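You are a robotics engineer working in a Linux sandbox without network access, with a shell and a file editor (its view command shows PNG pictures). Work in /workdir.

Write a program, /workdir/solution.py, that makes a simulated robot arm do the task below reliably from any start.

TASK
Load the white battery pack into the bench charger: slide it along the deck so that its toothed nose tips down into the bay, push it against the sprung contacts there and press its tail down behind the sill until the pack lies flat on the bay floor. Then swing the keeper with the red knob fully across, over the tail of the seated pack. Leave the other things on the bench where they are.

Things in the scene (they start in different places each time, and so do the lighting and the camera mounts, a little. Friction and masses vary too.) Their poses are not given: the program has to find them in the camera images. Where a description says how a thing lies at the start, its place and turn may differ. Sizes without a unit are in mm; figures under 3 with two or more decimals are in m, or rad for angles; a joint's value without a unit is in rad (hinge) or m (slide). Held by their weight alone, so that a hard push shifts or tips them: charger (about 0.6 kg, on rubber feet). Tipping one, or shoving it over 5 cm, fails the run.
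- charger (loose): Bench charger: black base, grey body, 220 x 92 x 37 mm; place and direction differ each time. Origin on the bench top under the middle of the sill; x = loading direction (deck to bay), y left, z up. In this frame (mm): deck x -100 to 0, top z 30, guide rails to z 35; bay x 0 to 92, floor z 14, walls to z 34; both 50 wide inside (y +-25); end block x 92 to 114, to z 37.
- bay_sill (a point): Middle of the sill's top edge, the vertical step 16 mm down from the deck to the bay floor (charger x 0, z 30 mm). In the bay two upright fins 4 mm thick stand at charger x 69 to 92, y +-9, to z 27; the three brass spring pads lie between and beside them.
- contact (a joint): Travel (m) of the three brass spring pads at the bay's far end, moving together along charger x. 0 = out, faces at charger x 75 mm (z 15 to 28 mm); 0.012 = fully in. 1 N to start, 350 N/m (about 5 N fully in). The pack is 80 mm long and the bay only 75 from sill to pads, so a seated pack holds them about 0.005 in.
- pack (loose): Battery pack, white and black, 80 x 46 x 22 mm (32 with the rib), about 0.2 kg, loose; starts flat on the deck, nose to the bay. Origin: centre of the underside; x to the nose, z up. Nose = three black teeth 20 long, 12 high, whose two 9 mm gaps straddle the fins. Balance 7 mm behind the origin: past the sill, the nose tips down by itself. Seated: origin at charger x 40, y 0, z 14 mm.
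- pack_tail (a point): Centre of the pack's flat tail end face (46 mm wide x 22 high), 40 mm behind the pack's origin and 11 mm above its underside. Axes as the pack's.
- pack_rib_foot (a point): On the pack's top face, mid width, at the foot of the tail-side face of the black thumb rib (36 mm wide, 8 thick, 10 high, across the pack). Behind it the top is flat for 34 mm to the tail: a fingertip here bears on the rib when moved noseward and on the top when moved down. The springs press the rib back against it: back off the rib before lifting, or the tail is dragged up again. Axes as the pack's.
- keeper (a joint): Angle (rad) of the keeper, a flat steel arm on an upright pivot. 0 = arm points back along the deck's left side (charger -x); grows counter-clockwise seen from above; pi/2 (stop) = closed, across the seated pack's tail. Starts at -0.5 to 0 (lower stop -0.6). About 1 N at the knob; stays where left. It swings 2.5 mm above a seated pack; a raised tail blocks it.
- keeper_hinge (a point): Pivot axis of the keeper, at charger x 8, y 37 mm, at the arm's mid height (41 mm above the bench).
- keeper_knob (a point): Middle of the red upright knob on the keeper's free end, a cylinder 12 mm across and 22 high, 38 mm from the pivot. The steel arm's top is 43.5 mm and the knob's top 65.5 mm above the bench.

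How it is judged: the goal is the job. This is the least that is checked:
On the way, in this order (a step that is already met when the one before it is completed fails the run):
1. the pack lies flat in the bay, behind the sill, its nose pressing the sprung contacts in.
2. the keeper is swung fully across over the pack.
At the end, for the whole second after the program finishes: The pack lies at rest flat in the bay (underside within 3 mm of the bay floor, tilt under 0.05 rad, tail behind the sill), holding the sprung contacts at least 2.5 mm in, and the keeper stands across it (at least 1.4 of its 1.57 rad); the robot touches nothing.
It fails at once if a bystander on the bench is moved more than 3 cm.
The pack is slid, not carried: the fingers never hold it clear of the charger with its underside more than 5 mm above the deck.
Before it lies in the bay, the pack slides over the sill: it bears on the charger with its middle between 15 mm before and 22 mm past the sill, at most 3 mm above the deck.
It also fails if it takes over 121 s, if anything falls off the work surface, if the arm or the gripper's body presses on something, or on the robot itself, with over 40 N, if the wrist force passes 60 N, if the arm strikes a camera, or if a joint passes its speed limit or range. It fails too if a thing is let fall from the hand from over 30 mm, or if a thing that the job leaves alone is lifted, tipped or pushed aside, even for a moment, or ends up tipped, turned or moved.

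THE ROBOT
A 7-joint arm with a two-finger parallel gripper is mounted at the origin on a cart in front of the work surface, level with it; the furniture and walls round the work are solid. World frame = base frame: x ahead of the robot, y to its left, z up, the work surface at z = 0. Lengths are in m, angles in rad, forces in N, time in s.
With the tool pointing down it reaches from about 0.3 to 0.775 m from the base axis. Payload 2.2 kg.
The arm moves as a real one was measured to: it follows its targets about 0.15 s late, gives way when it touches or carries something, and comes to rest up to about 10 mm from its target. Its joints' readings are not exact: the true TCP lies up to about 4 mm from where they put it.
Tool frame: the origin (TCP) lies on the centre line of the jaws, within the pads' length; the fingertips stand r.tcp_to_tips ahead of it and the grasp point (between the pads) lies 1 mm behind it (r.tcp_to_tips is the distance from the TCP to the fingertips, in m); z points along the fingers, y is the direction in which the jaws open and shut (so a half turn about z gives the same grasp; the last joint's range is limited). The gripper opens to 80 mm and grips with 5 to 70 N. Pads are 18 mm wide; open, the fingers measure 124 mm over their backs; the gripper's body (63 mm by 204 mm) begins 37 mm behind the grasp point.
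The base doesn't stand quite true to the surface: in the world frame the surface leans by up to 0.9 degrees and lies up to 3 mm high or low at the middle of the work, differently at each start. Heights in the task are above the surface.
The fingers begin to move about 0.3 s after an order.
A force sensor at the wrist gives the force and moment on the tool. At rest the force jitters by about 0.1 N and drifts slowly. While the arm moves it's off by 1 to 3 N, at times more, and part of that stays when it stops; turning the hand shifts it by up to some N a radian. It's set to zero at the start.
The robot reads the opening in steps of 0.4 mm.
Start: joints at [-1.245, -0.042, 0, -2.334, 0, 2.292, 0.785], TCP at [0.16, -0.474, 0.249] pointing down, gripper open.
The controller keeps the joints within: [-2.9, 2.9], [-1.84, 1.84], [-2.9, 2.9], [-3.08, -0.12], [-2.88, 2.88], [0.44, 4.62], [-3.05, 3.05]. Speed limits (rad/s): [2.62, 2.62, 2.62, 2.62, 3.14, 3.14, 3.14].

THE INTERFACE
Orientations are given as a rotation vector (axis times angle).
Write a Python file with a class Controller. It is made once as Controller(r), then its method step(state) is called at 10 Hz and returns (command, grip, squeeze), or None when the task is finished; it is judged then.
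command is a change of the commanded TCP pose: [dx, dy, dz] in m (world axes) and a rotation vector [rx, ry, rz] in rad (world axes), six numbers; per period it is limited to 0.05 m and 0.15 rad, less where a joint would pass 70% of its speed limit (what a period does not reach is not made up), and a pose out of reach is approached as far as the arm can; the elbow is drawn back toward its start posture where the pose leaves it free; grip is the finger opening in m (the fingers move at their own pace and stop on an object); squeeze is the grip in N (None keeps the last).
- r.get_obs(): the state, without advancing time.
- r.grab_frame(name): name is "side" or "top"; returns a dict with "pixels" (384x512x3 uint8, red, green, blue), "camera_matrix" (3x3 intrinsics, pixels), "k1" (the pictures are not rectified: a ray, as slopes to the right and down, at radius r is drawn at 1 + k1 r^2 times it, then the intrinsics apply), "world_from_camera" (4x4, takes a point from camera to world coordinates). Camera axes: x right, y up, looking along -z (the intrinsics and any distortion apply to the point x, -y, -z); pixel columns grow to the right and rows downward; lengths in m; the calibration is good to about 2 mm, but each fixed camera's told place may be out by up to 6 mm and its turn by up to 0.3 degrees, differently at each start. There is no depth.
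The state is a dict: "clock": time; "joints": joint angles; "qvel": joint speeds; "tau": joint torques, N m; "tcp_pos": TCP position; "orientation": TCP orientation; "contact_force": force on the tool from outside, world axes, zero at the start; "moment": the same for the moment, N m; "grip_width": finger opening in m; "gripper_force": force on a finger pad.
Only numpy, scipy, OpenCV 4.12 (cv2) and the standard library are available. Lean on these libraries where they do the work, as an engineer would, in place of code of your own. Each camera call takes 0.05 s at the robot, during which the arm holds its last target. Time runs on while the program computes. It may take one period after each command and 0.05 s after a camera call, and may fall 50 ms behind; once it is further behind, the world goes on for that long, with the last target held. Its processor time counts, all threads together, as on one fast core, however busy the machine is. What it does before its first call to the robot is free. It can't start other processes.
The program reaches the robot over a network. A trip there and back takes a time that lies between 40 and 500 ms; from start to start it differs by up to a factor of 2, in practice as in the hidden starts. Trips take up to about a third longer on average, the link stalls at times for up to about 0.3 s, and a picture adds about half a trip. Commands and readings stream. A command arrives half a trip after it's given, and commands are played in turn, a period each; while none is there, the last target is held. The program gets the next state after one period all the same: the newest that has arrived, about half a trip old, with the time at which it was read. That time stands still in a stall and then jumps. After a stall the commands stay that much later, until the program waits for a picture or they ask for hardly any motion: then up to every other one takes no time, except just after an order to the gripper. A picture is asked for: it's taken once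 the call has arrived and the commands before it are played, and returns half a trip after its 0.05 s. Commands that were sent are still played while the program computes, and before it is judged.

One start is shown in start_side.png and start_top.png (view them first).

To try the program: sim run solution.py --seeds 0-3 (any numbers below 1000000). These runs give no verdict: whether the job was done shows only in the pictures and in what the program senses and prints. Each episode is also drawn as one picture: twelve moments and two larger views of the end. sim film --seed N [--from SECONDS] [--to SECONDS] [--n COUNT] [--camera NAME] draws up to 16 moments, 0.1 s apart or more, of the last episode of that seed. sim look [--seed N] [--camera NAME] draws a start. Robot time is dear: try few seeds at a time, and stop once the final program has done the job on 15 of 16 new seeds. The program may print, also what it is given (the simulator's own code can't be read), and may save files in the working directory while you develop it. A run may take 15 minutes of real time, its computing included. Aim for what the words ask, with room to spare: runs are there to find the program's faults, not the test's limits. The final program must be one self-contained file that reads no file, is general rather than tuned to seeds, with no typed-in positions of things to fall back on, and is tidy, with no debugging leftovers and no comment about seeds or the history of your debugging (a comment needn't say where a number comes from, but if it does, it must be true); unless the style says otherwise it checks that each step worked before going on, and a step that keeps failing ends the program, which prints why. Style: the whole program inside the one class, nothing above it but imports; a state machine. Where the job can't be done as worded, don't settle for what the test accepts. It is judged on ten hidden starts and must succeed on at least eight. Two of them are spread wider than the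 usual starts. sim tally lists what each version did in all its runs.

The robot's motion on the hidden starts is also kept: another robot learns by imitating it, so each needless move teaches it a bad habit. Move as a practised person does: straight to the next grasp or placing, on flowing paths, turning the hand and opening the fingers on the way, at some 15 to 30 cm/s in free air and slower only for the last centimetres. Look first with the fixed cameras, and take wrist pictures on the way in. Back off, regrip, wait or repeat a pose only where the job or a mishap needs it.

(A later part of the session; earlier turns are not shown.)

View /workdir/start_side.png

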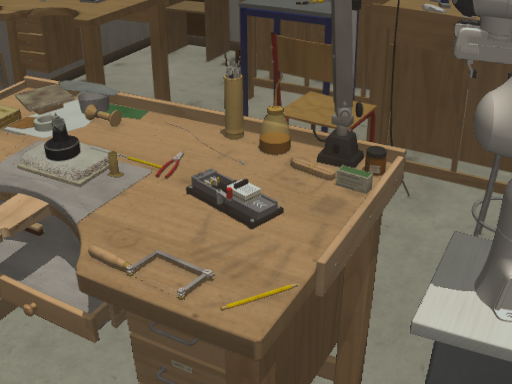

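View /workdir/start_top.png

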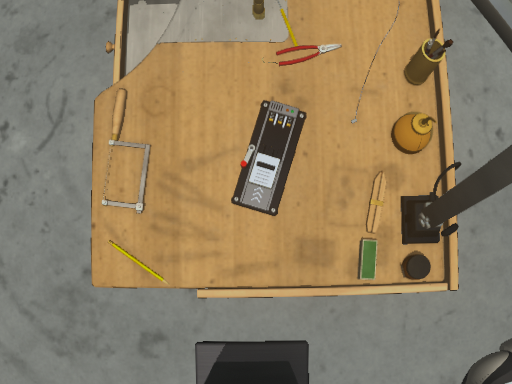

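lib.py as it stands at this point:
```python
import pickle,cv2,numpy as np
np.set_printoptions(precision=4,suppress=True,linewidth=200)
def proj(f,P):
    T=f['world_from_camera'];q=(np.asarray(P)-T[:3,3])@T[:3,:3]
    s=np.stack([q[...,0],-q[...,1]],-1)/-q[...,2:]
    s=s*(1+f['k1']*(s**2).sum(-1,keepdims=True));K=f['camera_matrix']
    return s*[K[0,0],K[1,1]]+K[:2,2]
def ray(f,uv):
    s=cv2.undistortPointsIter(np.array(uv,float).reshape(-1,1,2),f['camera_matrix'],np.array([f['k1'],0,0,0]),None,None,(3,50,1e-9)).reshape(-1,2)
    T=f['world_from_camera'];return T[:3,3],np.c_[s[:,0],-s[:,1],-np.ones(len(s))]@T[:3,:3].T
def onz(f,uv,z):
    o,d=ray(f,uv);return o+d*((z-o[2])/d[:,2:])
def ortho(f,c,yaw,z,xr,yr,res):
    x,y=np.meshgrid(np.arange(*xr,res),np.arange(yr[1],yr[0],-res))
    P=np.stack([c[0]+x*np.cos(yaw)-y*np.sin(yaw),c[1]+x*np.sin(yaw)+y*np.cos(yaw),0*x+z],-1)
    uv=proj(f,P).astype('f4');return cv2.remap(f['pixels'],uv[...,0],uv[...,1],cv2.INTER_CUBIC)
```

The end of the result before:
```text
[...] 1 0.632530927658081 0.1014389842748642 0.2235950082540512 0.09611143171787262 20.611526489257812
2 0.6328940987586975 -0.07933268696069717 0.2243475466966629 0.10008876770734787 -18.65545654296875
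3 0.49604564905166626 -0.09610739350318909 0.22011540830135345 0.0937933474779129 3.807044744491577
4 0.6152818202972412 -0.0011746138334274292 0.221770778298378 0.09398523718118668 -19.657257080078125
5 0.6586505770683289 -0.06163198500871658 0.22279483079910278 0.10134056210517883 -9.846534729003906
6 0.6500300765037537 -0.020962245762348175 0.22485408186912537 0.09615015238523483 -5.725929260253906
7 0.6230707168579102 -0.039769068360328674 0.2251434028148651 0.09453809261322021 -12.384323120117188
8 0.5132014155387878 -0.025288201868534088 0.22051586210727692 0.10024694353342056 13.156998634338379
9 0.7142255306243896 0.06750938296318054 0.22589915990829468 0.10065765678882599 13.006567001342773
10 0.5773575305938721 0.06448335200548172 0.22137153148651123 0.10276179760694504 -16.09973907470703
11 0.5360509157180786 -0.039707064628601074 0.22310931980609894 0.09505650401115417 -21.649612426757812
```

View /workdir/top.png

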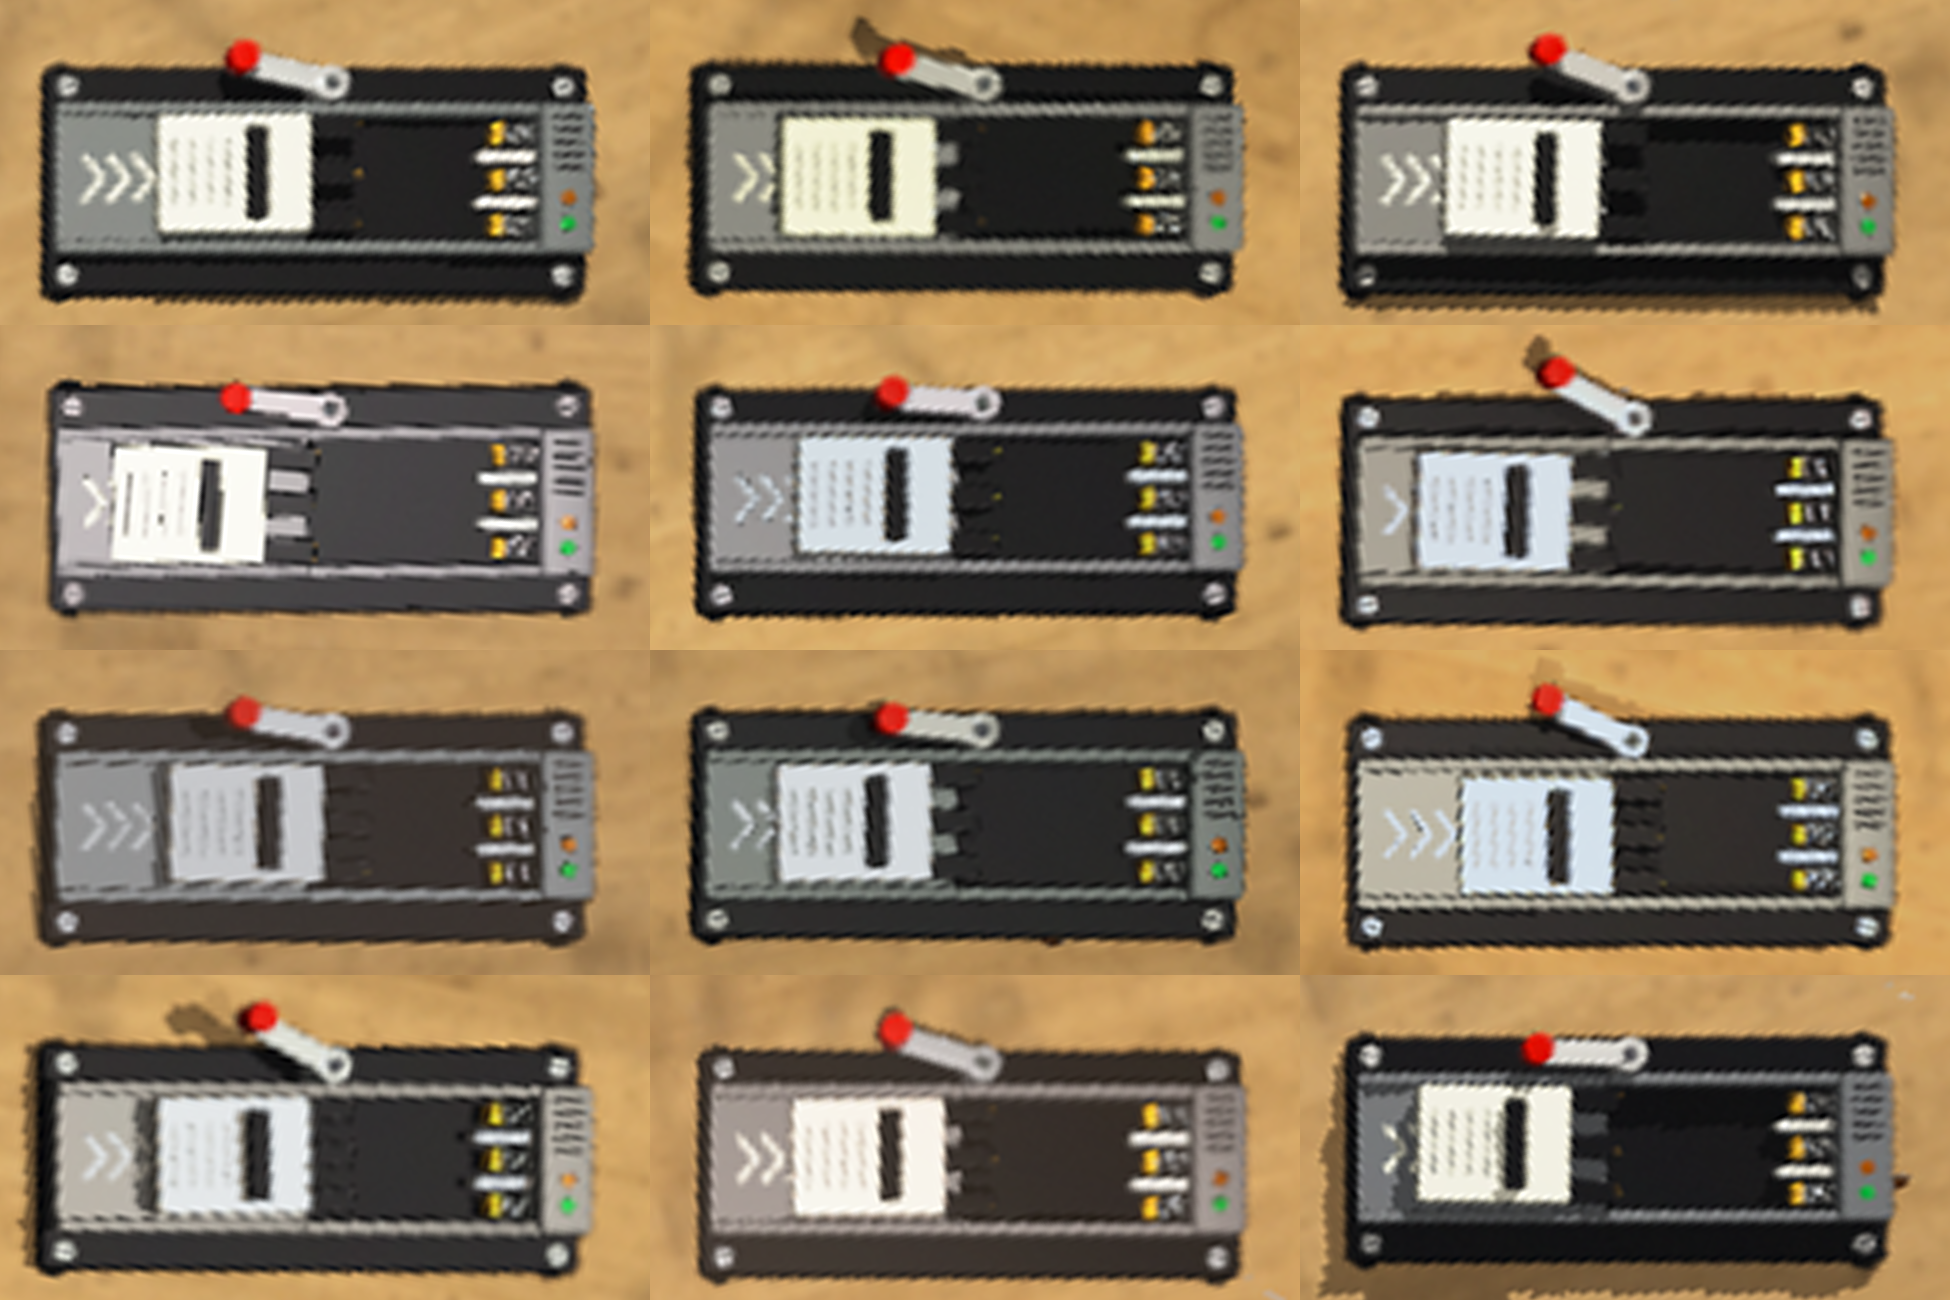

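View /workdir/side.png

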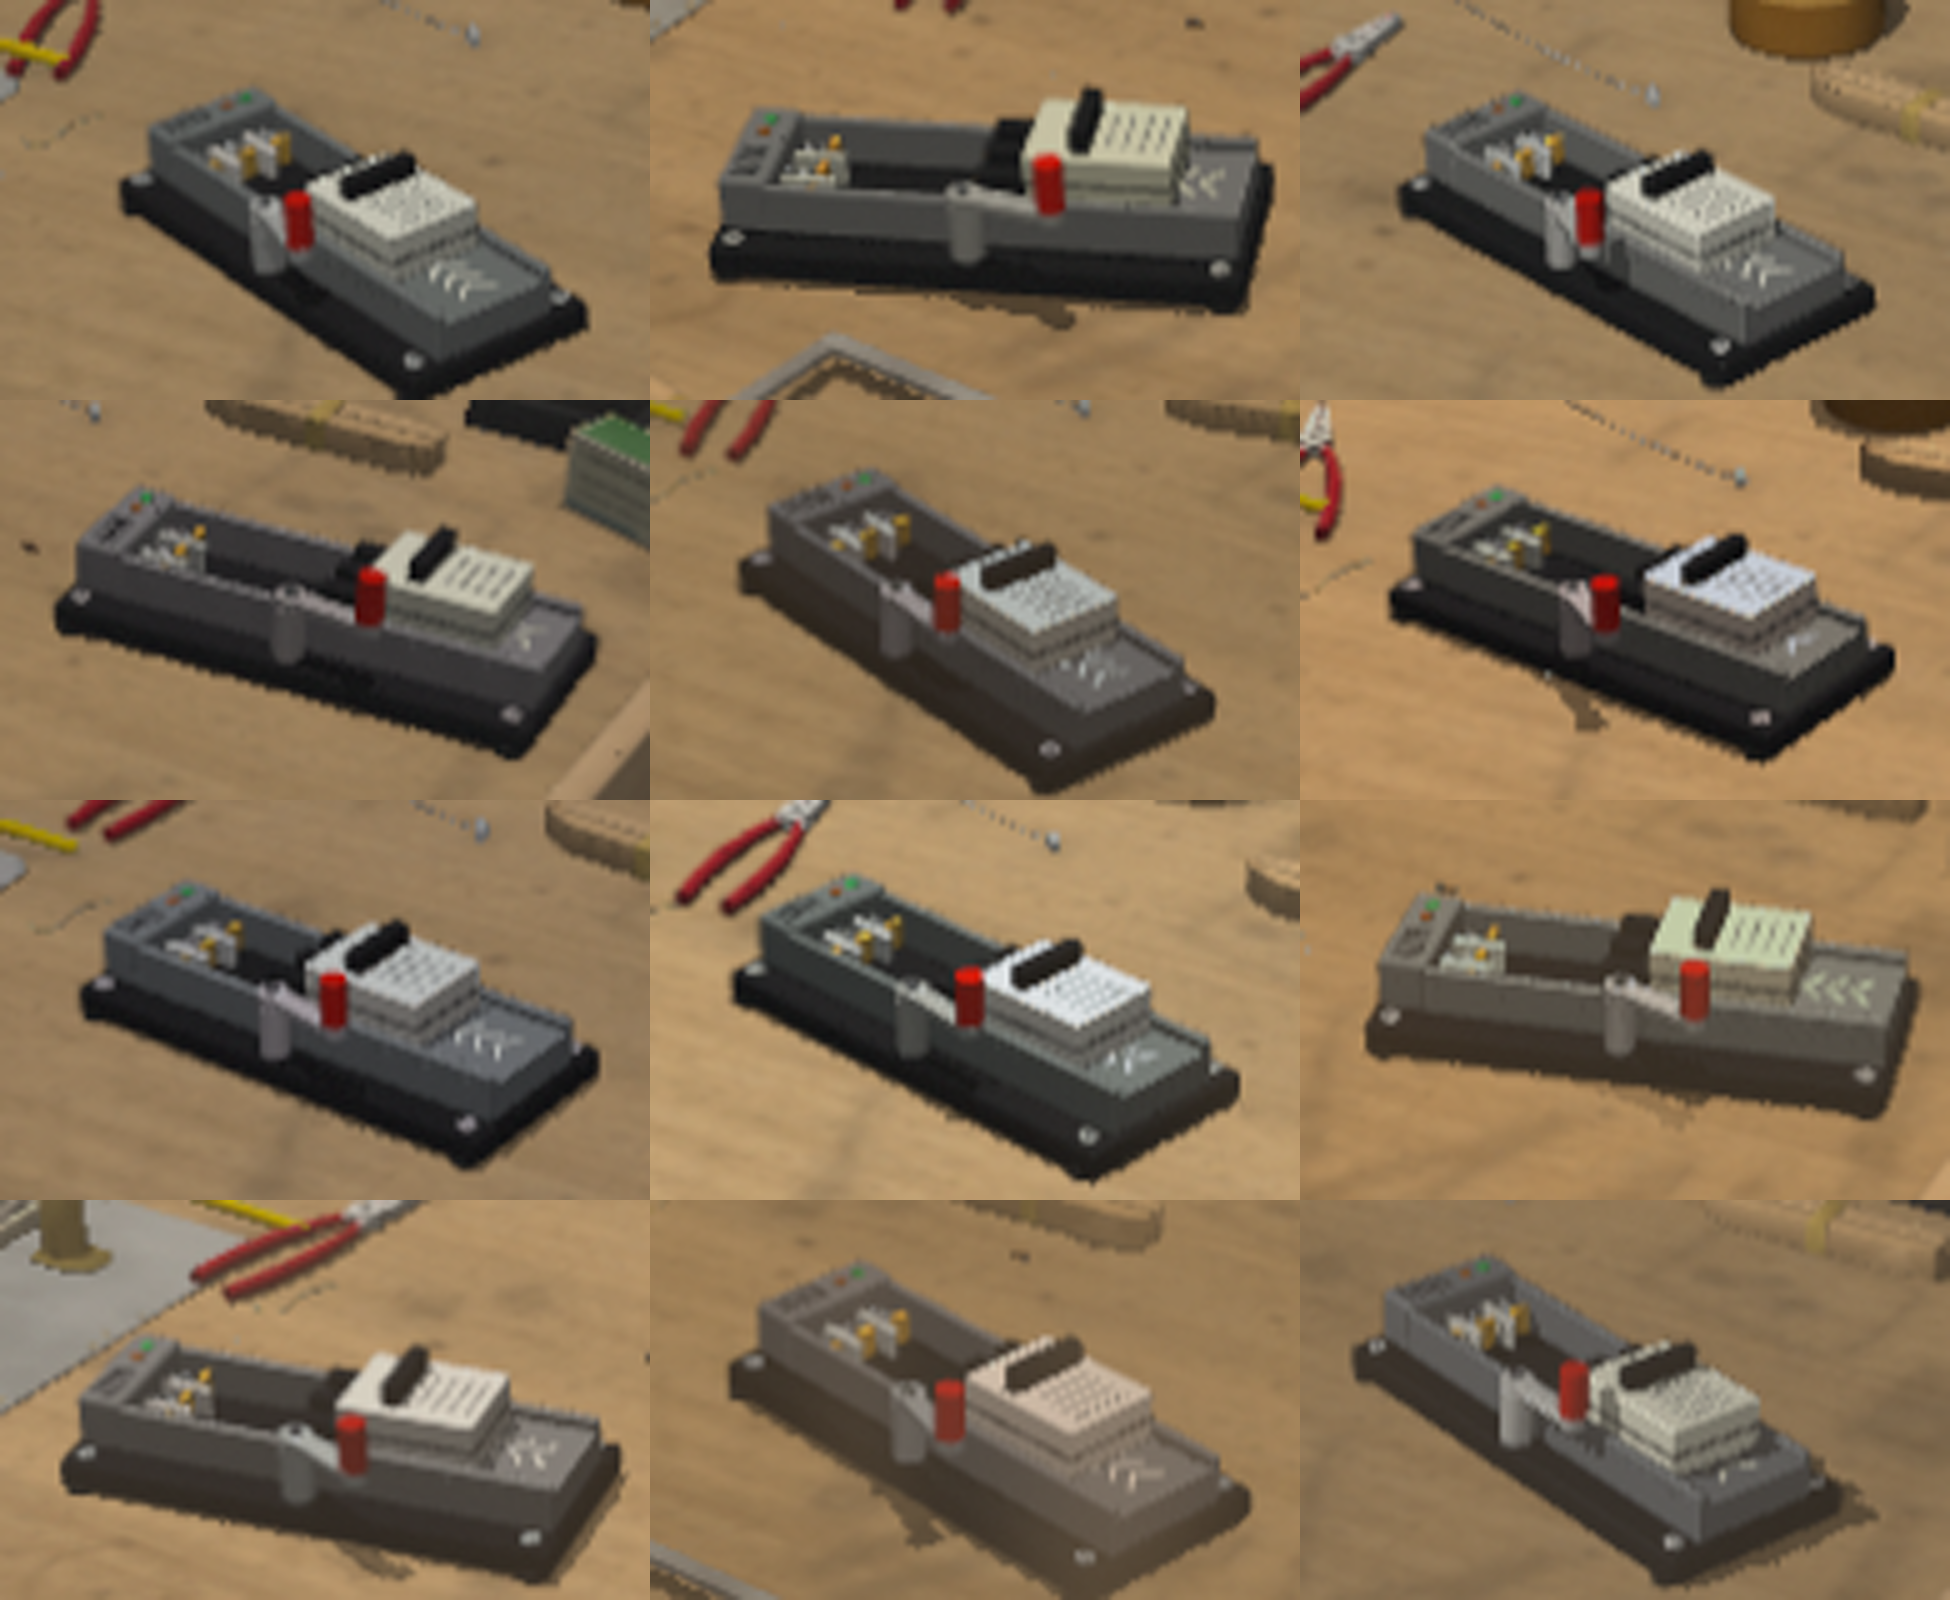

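```bash
cd /workdir; cat > v3.py <<'E'
from lib import *
from scipy.optimize import least_squares
C=[(0.6403,-0.0081,-22.3),(0.6325,0.1014,20.6),(0.6329,-0.0773,-18.6),(0.496,-0.0961,3.8),(0.6153,-0.0012,-19.7),(0.6587,-0.0636,-9.8),(0.65,-0.021,-5.7),(0.623,-0.0398,-12.4),(0.5132,-0.0273,13.2),(0.7142,0.0695,13),(0.5774,0.0625,-16.1),(0.536,-0.0397,-21.6)]
def W(p,L):
    L=np.array(L,float);c,s=np.cos(p[2]),np.sin(p[2]);return L@np.array([[c,s,0],[-s,c,0],[0,0,1]])+[p[0],p[1],0]
def spot(f,P,r=3):
    uv=proj(f,P);g=f['pixels'][...,2].astype('f4')
    pa=cv2.getRectSubPix(g,(21,21),tuple(np.round(uv)));pa=cv2.resize(pa,None,fx=9,fy=9,interpolation=cv2.INTER_CUBIC)
    d=cv2.GaussianBlur(pa,(0,0),9)-cv2.GaussianBlur(pa,(0,0),16);n=r*9
    _,mx,_,l=cv2.minMaxLoc(d[94-n:95+n,94-n:95+n]);return np.round(uv)+(np.array(l)-n)/9
acc={z:[] for z in(.012,.027,.0435)}
for i,c in enumerate(C):
    d=pickle.load(open(f'data/s{i}.pkl','rb'));f=d['top'];p=[c[0],c[1],np.radians(c[2])]
    S=lambda a,b:[[a,b,.012],[-a,b,.012],[a,-b,.012],[-a,-b,.012]]
    uv=np.array([spot(f,P) for P in W(p,S(.101,.038))])
    r=least_squares(lambda q:(proj(f,W(q,S(*q[3:])))-uv).ravel(),p+[.1,.04]);q=r.x
    P=W(q,S(*q[3:]))[:2];e=np.array([spot(d['side'],x,7)-proj(d['side'],x) for x in P])
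    print(i,q,np.abs(r.fun).max().round(2),e.ravel().round(1))
    for z in acc: acc[z].append(ortho(f,q,q[2],z,(-.12,.12),(-.06,.06),.0002))
    if i==0: print('lamp',onz(f,[[428,222]],.02),onz(f,[[511,183]],.4),onz(f,[[511,183]],.5), proj(d['side'],onz(f,[[511,183]],.4)),proj(d['side'],onz(f,[[511,183]],.3)),onz(f,[[420,148]],.04),onz(f,[[330,295]],.03))
im=np.vstack([np.mean(a,0) for a in acc.values()]).astype('u1')[...,::-1].copy()
for x in range(0,1200,50):
  for y in range(0,1800,50): cv2.circle(im,(x,y),1,(255,255,0),-1)
cv2.imwrite('top.png',im)
E
python3 v3.py
```

View /workdir/top.png

```text
0 [ 0.6384 -0.008  -0.3908  0.1004  0.0382] 0.12 [1.7 2.6 1.9 2.4]
lamp [[ 0.4901 -0.3476  0.02  ]] [[ 0.5237 -0.3918  0.4   ]] [[ 0.5118 -0.354   0.5   ]] [[331.2017  -1.2094]] [[331.5383  35.6511]] [[ 0.6362 -0.3298  0.04  ]] [[ 0.3485 -0.1481  0.03  ]]
1 [0.6318 0.1002 0.3577 0.0997 0.0383] 0.07 [ 1.7 -2.7  1.1 -4.1]
2 [ 0.6309 -0.0814 -0.328   0.1003  0.0394] 0.11 [-1.8  1.9 -1.5  2. ]
3 [ 0.4953 -0.0965  0.0717  0.1004  0.0388] 0.11 [-0.3 -2.  -0.9 -0.6]
4 [ 0.6149  0.0002 -0.3385  0.0998  0.0378] 0.12 [-2.1 -0.3 -2.1 -1.6]
5 [ 0.6568 -0.066  -0.1754  0.0997  0.0381] 0.02 [-0.8 -0.7 -0.4 -1. ]
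6 [ 0.6486 -0.021  -0.0984  0.1004  0.0383] 0.02 [-0.3 -1.6 -0.6 -2.2]
7 [ 0.6218 -0.0393 -0.2185  0.1008  0.0387] 0.06 [-0.4 -1.7 -0.8 -1.6]
8 [ 0.5132 -0.0289  0.2289  0.1002  0.0382] 0.04 [ 2.1 -3.6  1.9 -4.5]
9 [0.7137 0.0641 0.2205 0.1    0.0382] 0.08 [0.7 6.5 0.7 5.4]
10 [ 0.5759  0.061  -0.2834  0.0999  0.0385] 0.06 [-1.   1.1 -1.  -0.2]
11 [ 0.5354 -0.0384 -0.3762  0.1     0.0384] 0.15 [-7.4 -2.9 -7.3 -2.8]
```

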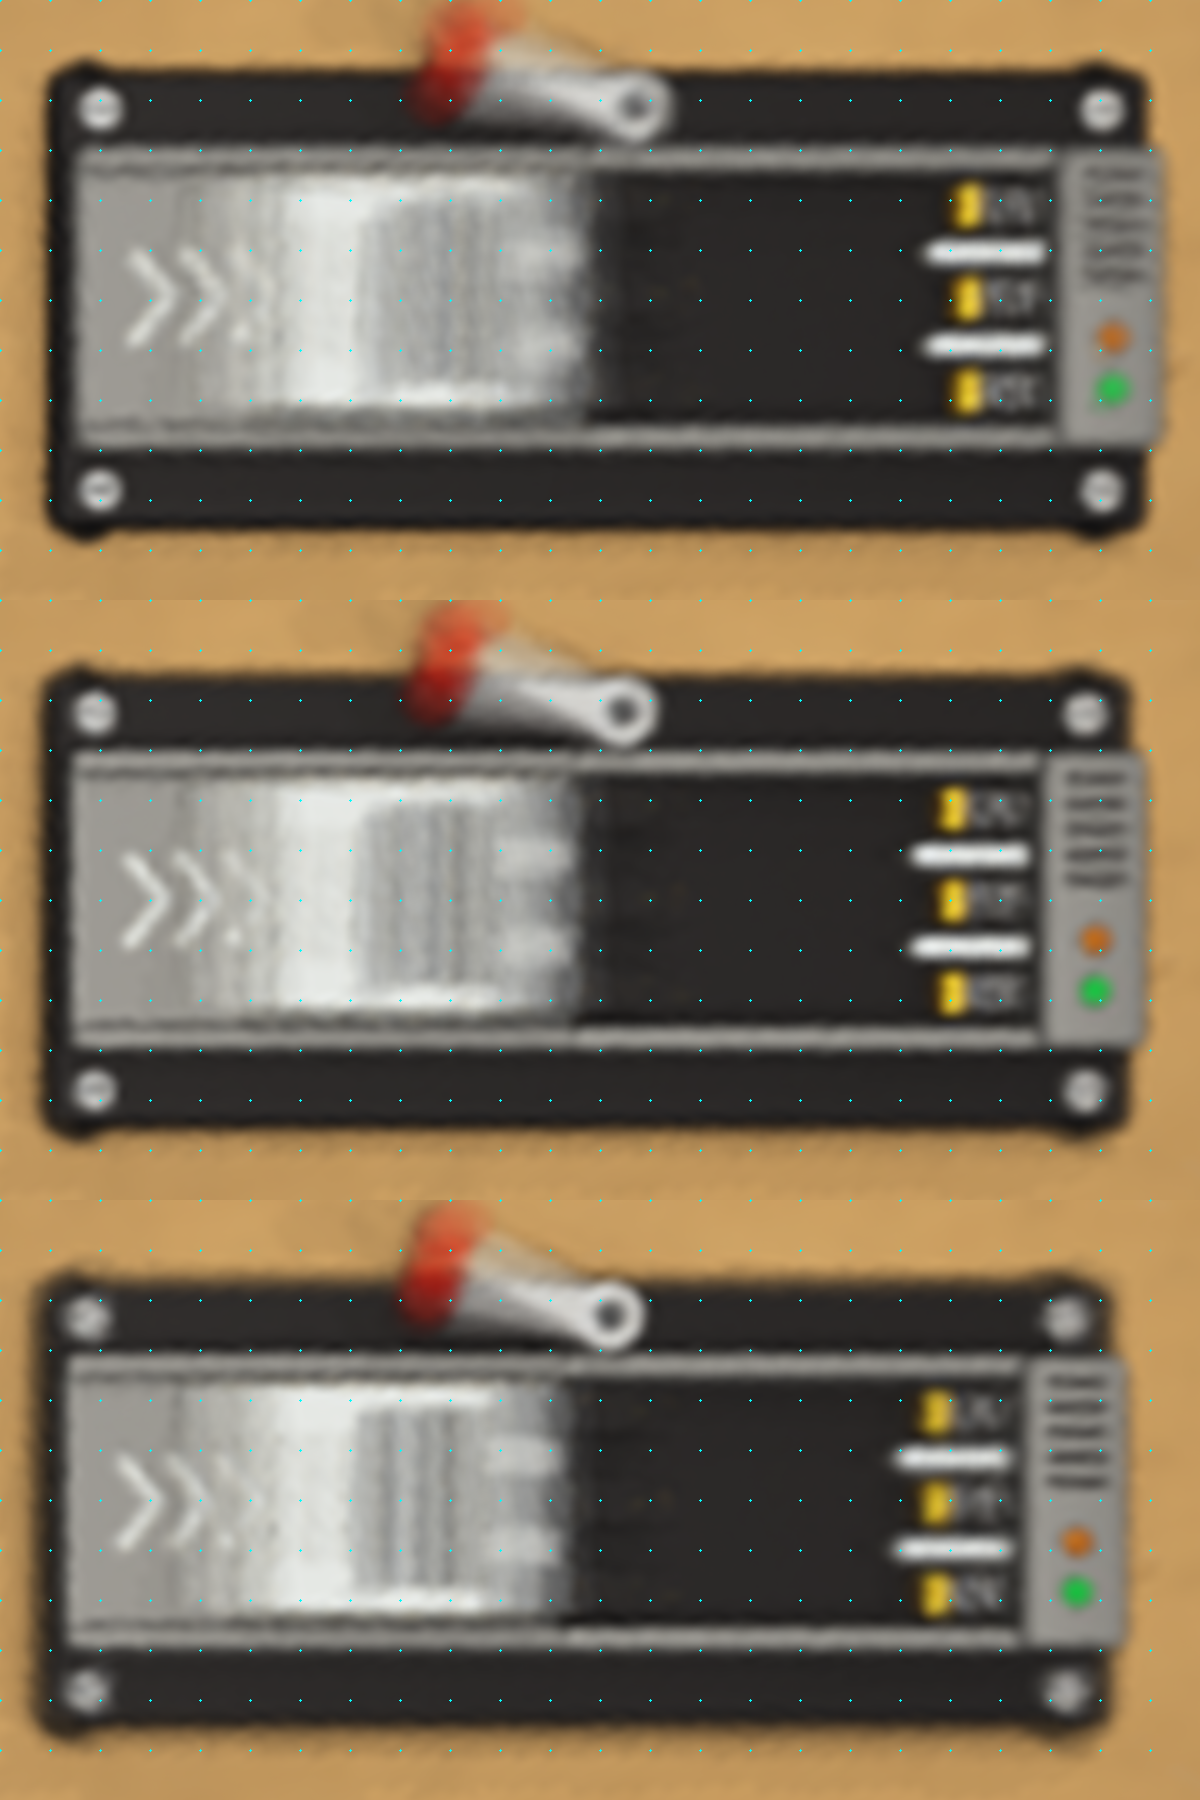

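```bash
cd /workdir; cat > vis.txt <<'E'
    # ------------------------------------------------------------------ vision

    @staticmethod
    def place(pose, points):
        """World coordinates of points given in a level frame with pose (x, y, z, yaw)."""
        c, s = np.cos(pose[3]), np.sin(pose[3])
        return np.asarray(points, float) @ np.array([[c, s, 0], [-s, c, 0], [0, 0, 1]]) + pose[:3]

    @staticmethod
    def project(frame, points):
        """Pixel coordinates of world points."""
        pose, k = np.asarray(frame["world_from_camera"]), np.asarray(frame["camera_matrix"])
        p = (points - pose[:3, 3]) @ pose[:3, :3]
        slopes = p[..., :2] * [1, -1] / -p[..., 2:]
        slopes = slopes * (1 + frame["k1"] * (slopes ** 2).sum(-1, keepdims=True))
        return slopes * [k[0, 0], k[1, 1]] + k[:2, 2]

    def sample(self, frame, points):
        """Colours that the picture shows at a 2-D array of world points."""
        uv = self.project(frame, points).astype(np.float32)
        return cv2.remap(frame["pixels"], uv, None, cv2.INTER_LINEAR,
                         borderMode=cv2.BORDER_REPLICATE).astype(np.float32)

    @staticmethod
    def grid(xs, ys, z):
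        x, y = np.meshgrid(xs, ys)
        return np.stack([x, y, np.full_like(x, z)], -1)

    def search_charger(self, top):
        """Rough charger pose: a sketch of it is matched, in every direction, to a plan of the bench."""
        cell = 0.004
        bench = self.grid(np.arange(0.2, 1.0, cell), np.arange(-0.45, 0.45, cell), 0.02)
        plan = cv2.GaussianBlur(self.sample(top, bench), (0, 0), 0.8)
        n = 32
        local = self.grid(np.arange(-n, n + 1) * cell, np.arange(-n, n + 1) * cell, 0.0)
        wood = np.median(plan.reshape(-1, 3)[(plan[..., 0] > 1.4 * plan[..., 2]).ravel()], axis=0)
        sketch = np.tile(wood, local.shape[:2] + (1,)).astype(np.float32)
        for x0, x1, half_width, shade in self.SKETCH:
            inside = (local[..., 0] >= x0) & (local[..., 0] <= x1) & (abs(local[..., 1]) <= half_width)
            sketch[inside] = shade * wood[0]
        best, pose = -1.0, None
        for degrees in range(-180, 180, 6):
            turned = cv2.warpAffine(sketch, cv2.getRotationMatrix2D((n, n), -degrees, 1),
                                    sketch.shape[:2], borderMode=cv2.BORDER_REPLICATE)
            _, score, _, (col, row) = cv2.minMaxLoc(cv2.matchTemplate(plan, turned, cv2.TM_CCOEFF_NORMED))
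            if score > best:
                best, pose = score, np.r_[bench[row + n, col + n, :2], 0.0, np.radians(degrees)]
        return pose

    def spot_map(self, frame):
        """How much each pixel looks like a screw head: a small bright spot on a dark ground."""
        blue = np.log(frame["pixels"][..., 2].astype(np.float32) + 20)
        return cv2.GaussianBlur(blue, (0, 0), 1.0) - cv2.GaussianBlur(blue, (0, 0), 2.0)

    @staticmethod
    def spot_score(spots, uv):
        """Joint response of a pattern of spots (last axis but one), led by its weakest member."""
        response = ndimage.map_coordinates(spots, [uv[..., 1], uv[..., 0]], order=2, prefilter=False)
        return (response.mean(-1) + response.min(-1)) / 2

    def fit_charger(self, top, rough):
        """Charger pose from its four screw heads in the top picture, or None."""
        spots = self.spot_map(top)
        pose = rough
        for reach, turn in ((0.010, 0.10), (0.0015, 0.012)):
            steps = np.linspace(-reach, reach, 15)
            shifts = self.grid(steps, steps, 0.0).reshape(-1, 1, 3)
            yaws = pose[3] + np.linspace(-turn, turn, 15)
            screws = np.array([self.place(np.r_[pose[:3], yaw], self.SCREWS) + shifts for yaw in yaws])
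            score = self.spot_score(spots, self.project(top, screws))
            i, j = np.unravel_index(score.argmax(), score.shape)
            pose = np.r_[pose[:3] + shifts[j, 0], yaws[i]]
        self.dbg=score.max()
        return pose if score.max() > 0.1 else None

    def align_side(self, side, pose):
        """The pose shifted across the side camera's view until it fits that picture, or None."""
        camera = np.asarray(side["world_from_camera"])
        screws = self.place(pose, self.SCREWS)
        left = self.place(pose, [0, 1, 0]) - pose[:3]
        facing = self.SCREWS[:, 1] * (left @ (camera[:3, 3] - pose[:3])) > 0
        spots = self.spot_map(side)
        shift = np.zeros(3)
        for reach in (0.026, 0.002):
            steps = np.linspace(-reach, reach, 41)
            shifts = shift + self.grid(steps, steps, 0.0).reshape(-1, 1, 3) @ camera[:3, :3].T
            score = self.spot_score(spots, self.project(side, screws[facing] + shifts))
            shift = shifts[score.argmax(), 0]
        self.dbg=score.max()
        return pose + np.r_[shift, 0.0] if score.max() > 0.08 else None

    def find_pack(self, frame, pose, xs, underside):
        """The most likely of the places xs for a level pack, and how well it fits (at most 1)."""
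        ys = np.linspace(-0.014, 0.014, 8)
        white = np.concatenate([self.grid(np.linspace(-0.038, -0.012, 8), ys, 0.022),
                                self.grid(np.linspace(0.010, 0.018, 4), ys, 0.022)], 1)
        black = np.concatenate([self.grid(np.linspace(-0.0055, 0.0015, 6), ys, 0.029),
                                self.grid(np.linspace(0.022, 0.026, 2), ys, 0.022)], 1)
        model = np.concatenate([white.reshape(-1, 3), black.reshape(-1, 3)])
        shade = np.r_[np.ones(white.size // 3), np.zeros(black.size // 3)].astype(np.float32)
        origins = self.grid(xs, [0.0], underside).reshape(-1, 1, 3)
        seen = self.sample(frame, self.place(pose, origins + model)).mean(-1)
        fit = cv2.matchTemplate(seen, shade[None], cv2.TM_CCOEFF_NORMED)[:, 0]
        return xs[fit.argmax()], fit.max()

    def knob_at(self, angle):
        """Foot point of the knob's axis in the charger frame."""
        angle = np.asarray(angle)
        return self.HINGE - self.KEEPER_ARM * np.stack([np.cos(angle), np.sin(angle), 0 * angle], -1)

    def find_keeper(self, frame, pose):
        """The keeper angle that puts the knob on the reddest pixels, or None."""
        angles = np.arange(-0.7, 1.7, 0.01)
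        around = np.linspace(0, 2 * np.pi, 12, endpoint=False)
        body = np.array([[0.005 * np.cos(a), 0.005 * np.sin(a), z] for a in around for z in (0.047, 0.056, 0.065)])
        rgb = self.sample(frame, self.place(pose, self.knob_at(angles)[:, None] + body))
        redness = np.clip((rgb[..., 0] - 1.4 * rgb[..., 1]) / (rgb[..., 0] + 30), 0, None).mean(1)
        self.dbg=redness.max()
        return angles[redness.argmax()] if redness.max() > 0.1 else None
E
cat > head0.txt <<'E'
import cv2, pickle, time
import numpy as np
from scipy import ndimage
from scipy.spatial.transform import Rotation
class Controller:
    SCREWS = np.array([[x, y, 0.012] for x in (-0.094, 0.106) for y in (-0.038, 0.038)])
    SKETCH = ((-0.104, 0.116, 0.046, 0.17), (-0.100, 0.0, 0.029, 0.7), (-0.070, -0.010, 0.023, 0.95), (0.072, 0.114, 0.029, 0.6))
    HINGE = np.array([0.008, 0.037, 0.0])
    KEEPER_ARM = 0.038
E
cat head0.txt vis.txt > vv.py; cat > v4.py <<'E'
from lib import *
import vv,time
cv2.setNumThreads(1)
c=vv.Controller()
for i in range(12):
    d=pickle.load(open(f'data/s{i}.pkl','rb'));t=time.time()
    r=c.search_charger(d['top']);t1=time.time()-t;p=c.fit_charger(d['top'],r);a=c.dbg
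    s=c.align_side(d['side'],p);b=c.dbg;xs=np.arange(-.07,.005,.0005)
    print(i,p,r-p,(s-p)[:3],np.array([a,b,*c.find_pack(d['top'],p,xs,.03),*c.find_pack(d['side'],s,xs,.03),c.find_keeper(d['top'],p),c.dbg,c.find_keeper(d['side'],s),c.dbg,t1,time.time()-t]).round(3))
E
python3 v4.py
cat head0.txt vis.txt - > probe.py <<'E'
    def __init__(s,r):
        s.r=r;s.g=None;s.log=[];s.pics=[]
    def step(s,st):
        s.st=st
        if s.g is None:
            s.cmd=np.array(st['tcp_pos']);s.R=Rotation.from_rotvec(st['orientation']);s.g=s.run()
        try: p,yaw=next(s.g)
        except StopIteration:
            pickle.dump((s.log,s.pics,s.pose,s.side,s.px),open('data/p_%.3f.pkl'%s.pose[0],'wb'));return None
        R=Rotation.from_euler('xz',[np.pi,yaw]);c=np.r_[p-s.cmd,(R*s.R.inv()).as_rotvec()];s.cmd=p;s.R=R;s.yaw=yaw
        s.log.append((st,p,yaw));return c,0.,20.
    def go(s,p,n,w=0):
        a=s.cmd.copy()
        for i in range(1,n+1):
            u=i/n;yield a+(p-a)*(3*u*u-2*u**3),s.yaw
        for i in range(w): yield p,s.yaw
    def snap(s): s.pics.append(dict(top=s.r.grab_frame('top'),side=s.r.grab_frame('side'),st=s.r.get_obs()))
    def run(s):
        s.snap();d=s.pics[0];s.pose=p=s.fit_charger(d['top'],s.search_charger(d['top']));s.side=s.align_side(d['side'],p)
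        s.px=px=s.find_pack(d['top'],p,np.arange(-.07,.005,.0005),.03)[0]
        L=lambda x,y,z:s.place(p,[x,y,z+.008])
        a=s.cmd.copy();e=L(px-.024,0,.085);b=np.array([.3,-.25,.27]);c=e+[-.05,-.02,.12];y0=-1.245
        for i in range(1,36):
            u=i/35;u=3*u*u-2*u**3
            yield (1-u)**3*a+3*u*(1-u)**2*b+3*u*u*(1-u)*c+u**3*e,y0+(p[3]-y0)*u
        yield from s.go(e,1,12);s.snap()
        f0=s.st['contact_force'].copy()
        while s.st['contact_force'][2]-f0[2]<2.5 and s.cmd[2]>.04: yield s.cmd-[0,0,.001],s.yaw
        yield from s.go(s.cmd,1,8);s.snap()
        z=s.cmd[2]-.008
        for x in np.arange(px-.024,.036,.002): yield L(x,0,z-np.interp(x,[.01,.03],[0,.004])),s.yaw
        yield from s.go(s.cmd,1,8);s.snap()
        yield from s.go(L(x,0,z-.016),10,8);s.snap()
        yield from s.go(L(x-.016,0,z-.014),10,5)
        yield from s.go(L(x-.016,0,.08),10,8);s.snap()
E
sim run probe.py --seeds 4-5; ls data pics
```

```text
0 [ 0.633  -0.0058  0.     -0.392 ] [-0.001  -0.0002  0.     -0.0269] [-0.0044  0.0007 -0.0049] [ 0.438  0.239 -0.021  0.981 -0.023  0.815 -0.21   0.622 -0.21   0.423  0.292  0.308]
1 [0.6261 0.0982 0.     0.3587] [-0.0021 -0.0002  0.     -0.0446] [-0.0015 -0.0043  0.0055] [ 0.46   0.25  -0.033  0.967 -0.033  0.951 -0.22   0.669 -0.32   0.461  0.3    0.316]
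2 [ 0.6252 -0.0794  0.     -0.3284] [-0.0012  0.0014  0.      0.0143] [ 0.0034  0.0043 -0.0038] [ 0.377  0.256 -0.027  0.982 -0.028  0.842 -0.37   0.601 -0.33   0.51   0.296  0.31 ]
3 [ 0.4892 -0.0971  0.      0.0727] [-0.0012 -0.0009  0.      0.032 ] [ 0.0023 -0.0002  0.0023] [ 0.314  0.219 -0.038  0.946 -0.041  0.955 -0.13   0.585 -0.13   0.396  0.291  0.307]
4 [ 0.609   0.002   0.     -0.3393] [-0.001   0.      0.      0.0251] [0.0044 0.0017 0.0012] [ 0.436  0.196 -0.026  0.974 -0.027  0.848 -0.06   0.557 -0.08   0.307  0.274  0.288]
5 [ 0.6509 -0.0648  0.     -0.174 ] [-0.0029 -0.0012  0.     -0.0354] [ 0.0018 -0.0001  0.0016] [ 0.461  0.283 -0.039  0.964 -0.041  0.887 -0.46   0.594 -0.46   0.466  0.279  0.294]
6 [ 0.6427 -0.0204  0.     -0.0973] [ 0.0053 -0.0016  0.     -0.0074] [ 0.0019 -0.0012  0.0034] [ 0.386  0.297 -0.018  0.99  -0.019  0.921 -0.16   0.425 -0.17   0.42   0.28   0.294]
7 [ 0.6161 -0.0378  0.     -0.2186] [-0.0041 -0.0002  0.      0.0091] [ 0.0022 -0.0007  0.0031] [ 0.403  0.268 -0.034  0.959 -0.037  0.884 -0.09   0.562 -0.08   0.404  0.275  0.291]
8 [ 0.5072 -0.0304  0.      0.2289] [ 0.0008  0.0004  0.     -0.0194] [-0.0017 -0.0053  0.0069] [ 0.485  0.253 -0.02   0.987 -0.02   0.96  -0.45   0.54  -0.47   0.31   0.264  0.277]
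9 [0.7078 0.0624 0.     0.2186] [ 0.0002 -0.0004  0.     -0.0091] [-0.0046  0.0049 -0.0114] [ 0.43   0.202 -0.024  0.992 -0.024  0.95  -0.5    0.509 -0.53   0.245  0.278  0.293]
10 [ 0.5702  0.063   0.     -0.2839] [-0.0022 -0.001   0.     -0.0303] [ 0.0019  0.0015 -0.0009] [ 0.378  0.155 -0.027  0.973 -0.029  0.902 -0.3    0.52  -0.29   0.285  0.274  0.289]
11 [ 0.5297 -0.0364  0.     -0.3777] [-0.0057 -0.0016  0.     -0.0411] [0.0162 0.0063 0.0048] [ 0.443  0.198 -0.037  0.979 -0.039  0.835 -0.03   0.637 -0.01   0.293  0.277  0.292]
seed 4: ran (31.66 s, 0.28 s of it while the program computed)
  peaks (forces smoothed over 0.04 s; joint_speed as a share of its limit): {'wrist_N': 11.01, 'joint_speed': 0.22}
seed 5: ran (30.25 s, 0.29 s of it while the program computed)
  peaks (forces smoothed over 0.04 s; joint_speed as a share of its limit): {'wrist_N': 9.95, 'joint_speed': 0.23}
seed 4 drawn, picture: /workdir/pics/film_14_4.png
seed 5 drawn, picture: /workdir/pics/film_14_5.png
2 run
data:
p_0.609.pkl
p_0.651.pkl
s0.pkl
s1.pkl
s10.pkl
s11.pkl
s2.pkl
s3.pkl
s4.pkl
s5.pkl
s6.pkl
s7.pkl
s8.pkl
s9.pkl

pics:
film_14_4.png
film_14_5.png
```

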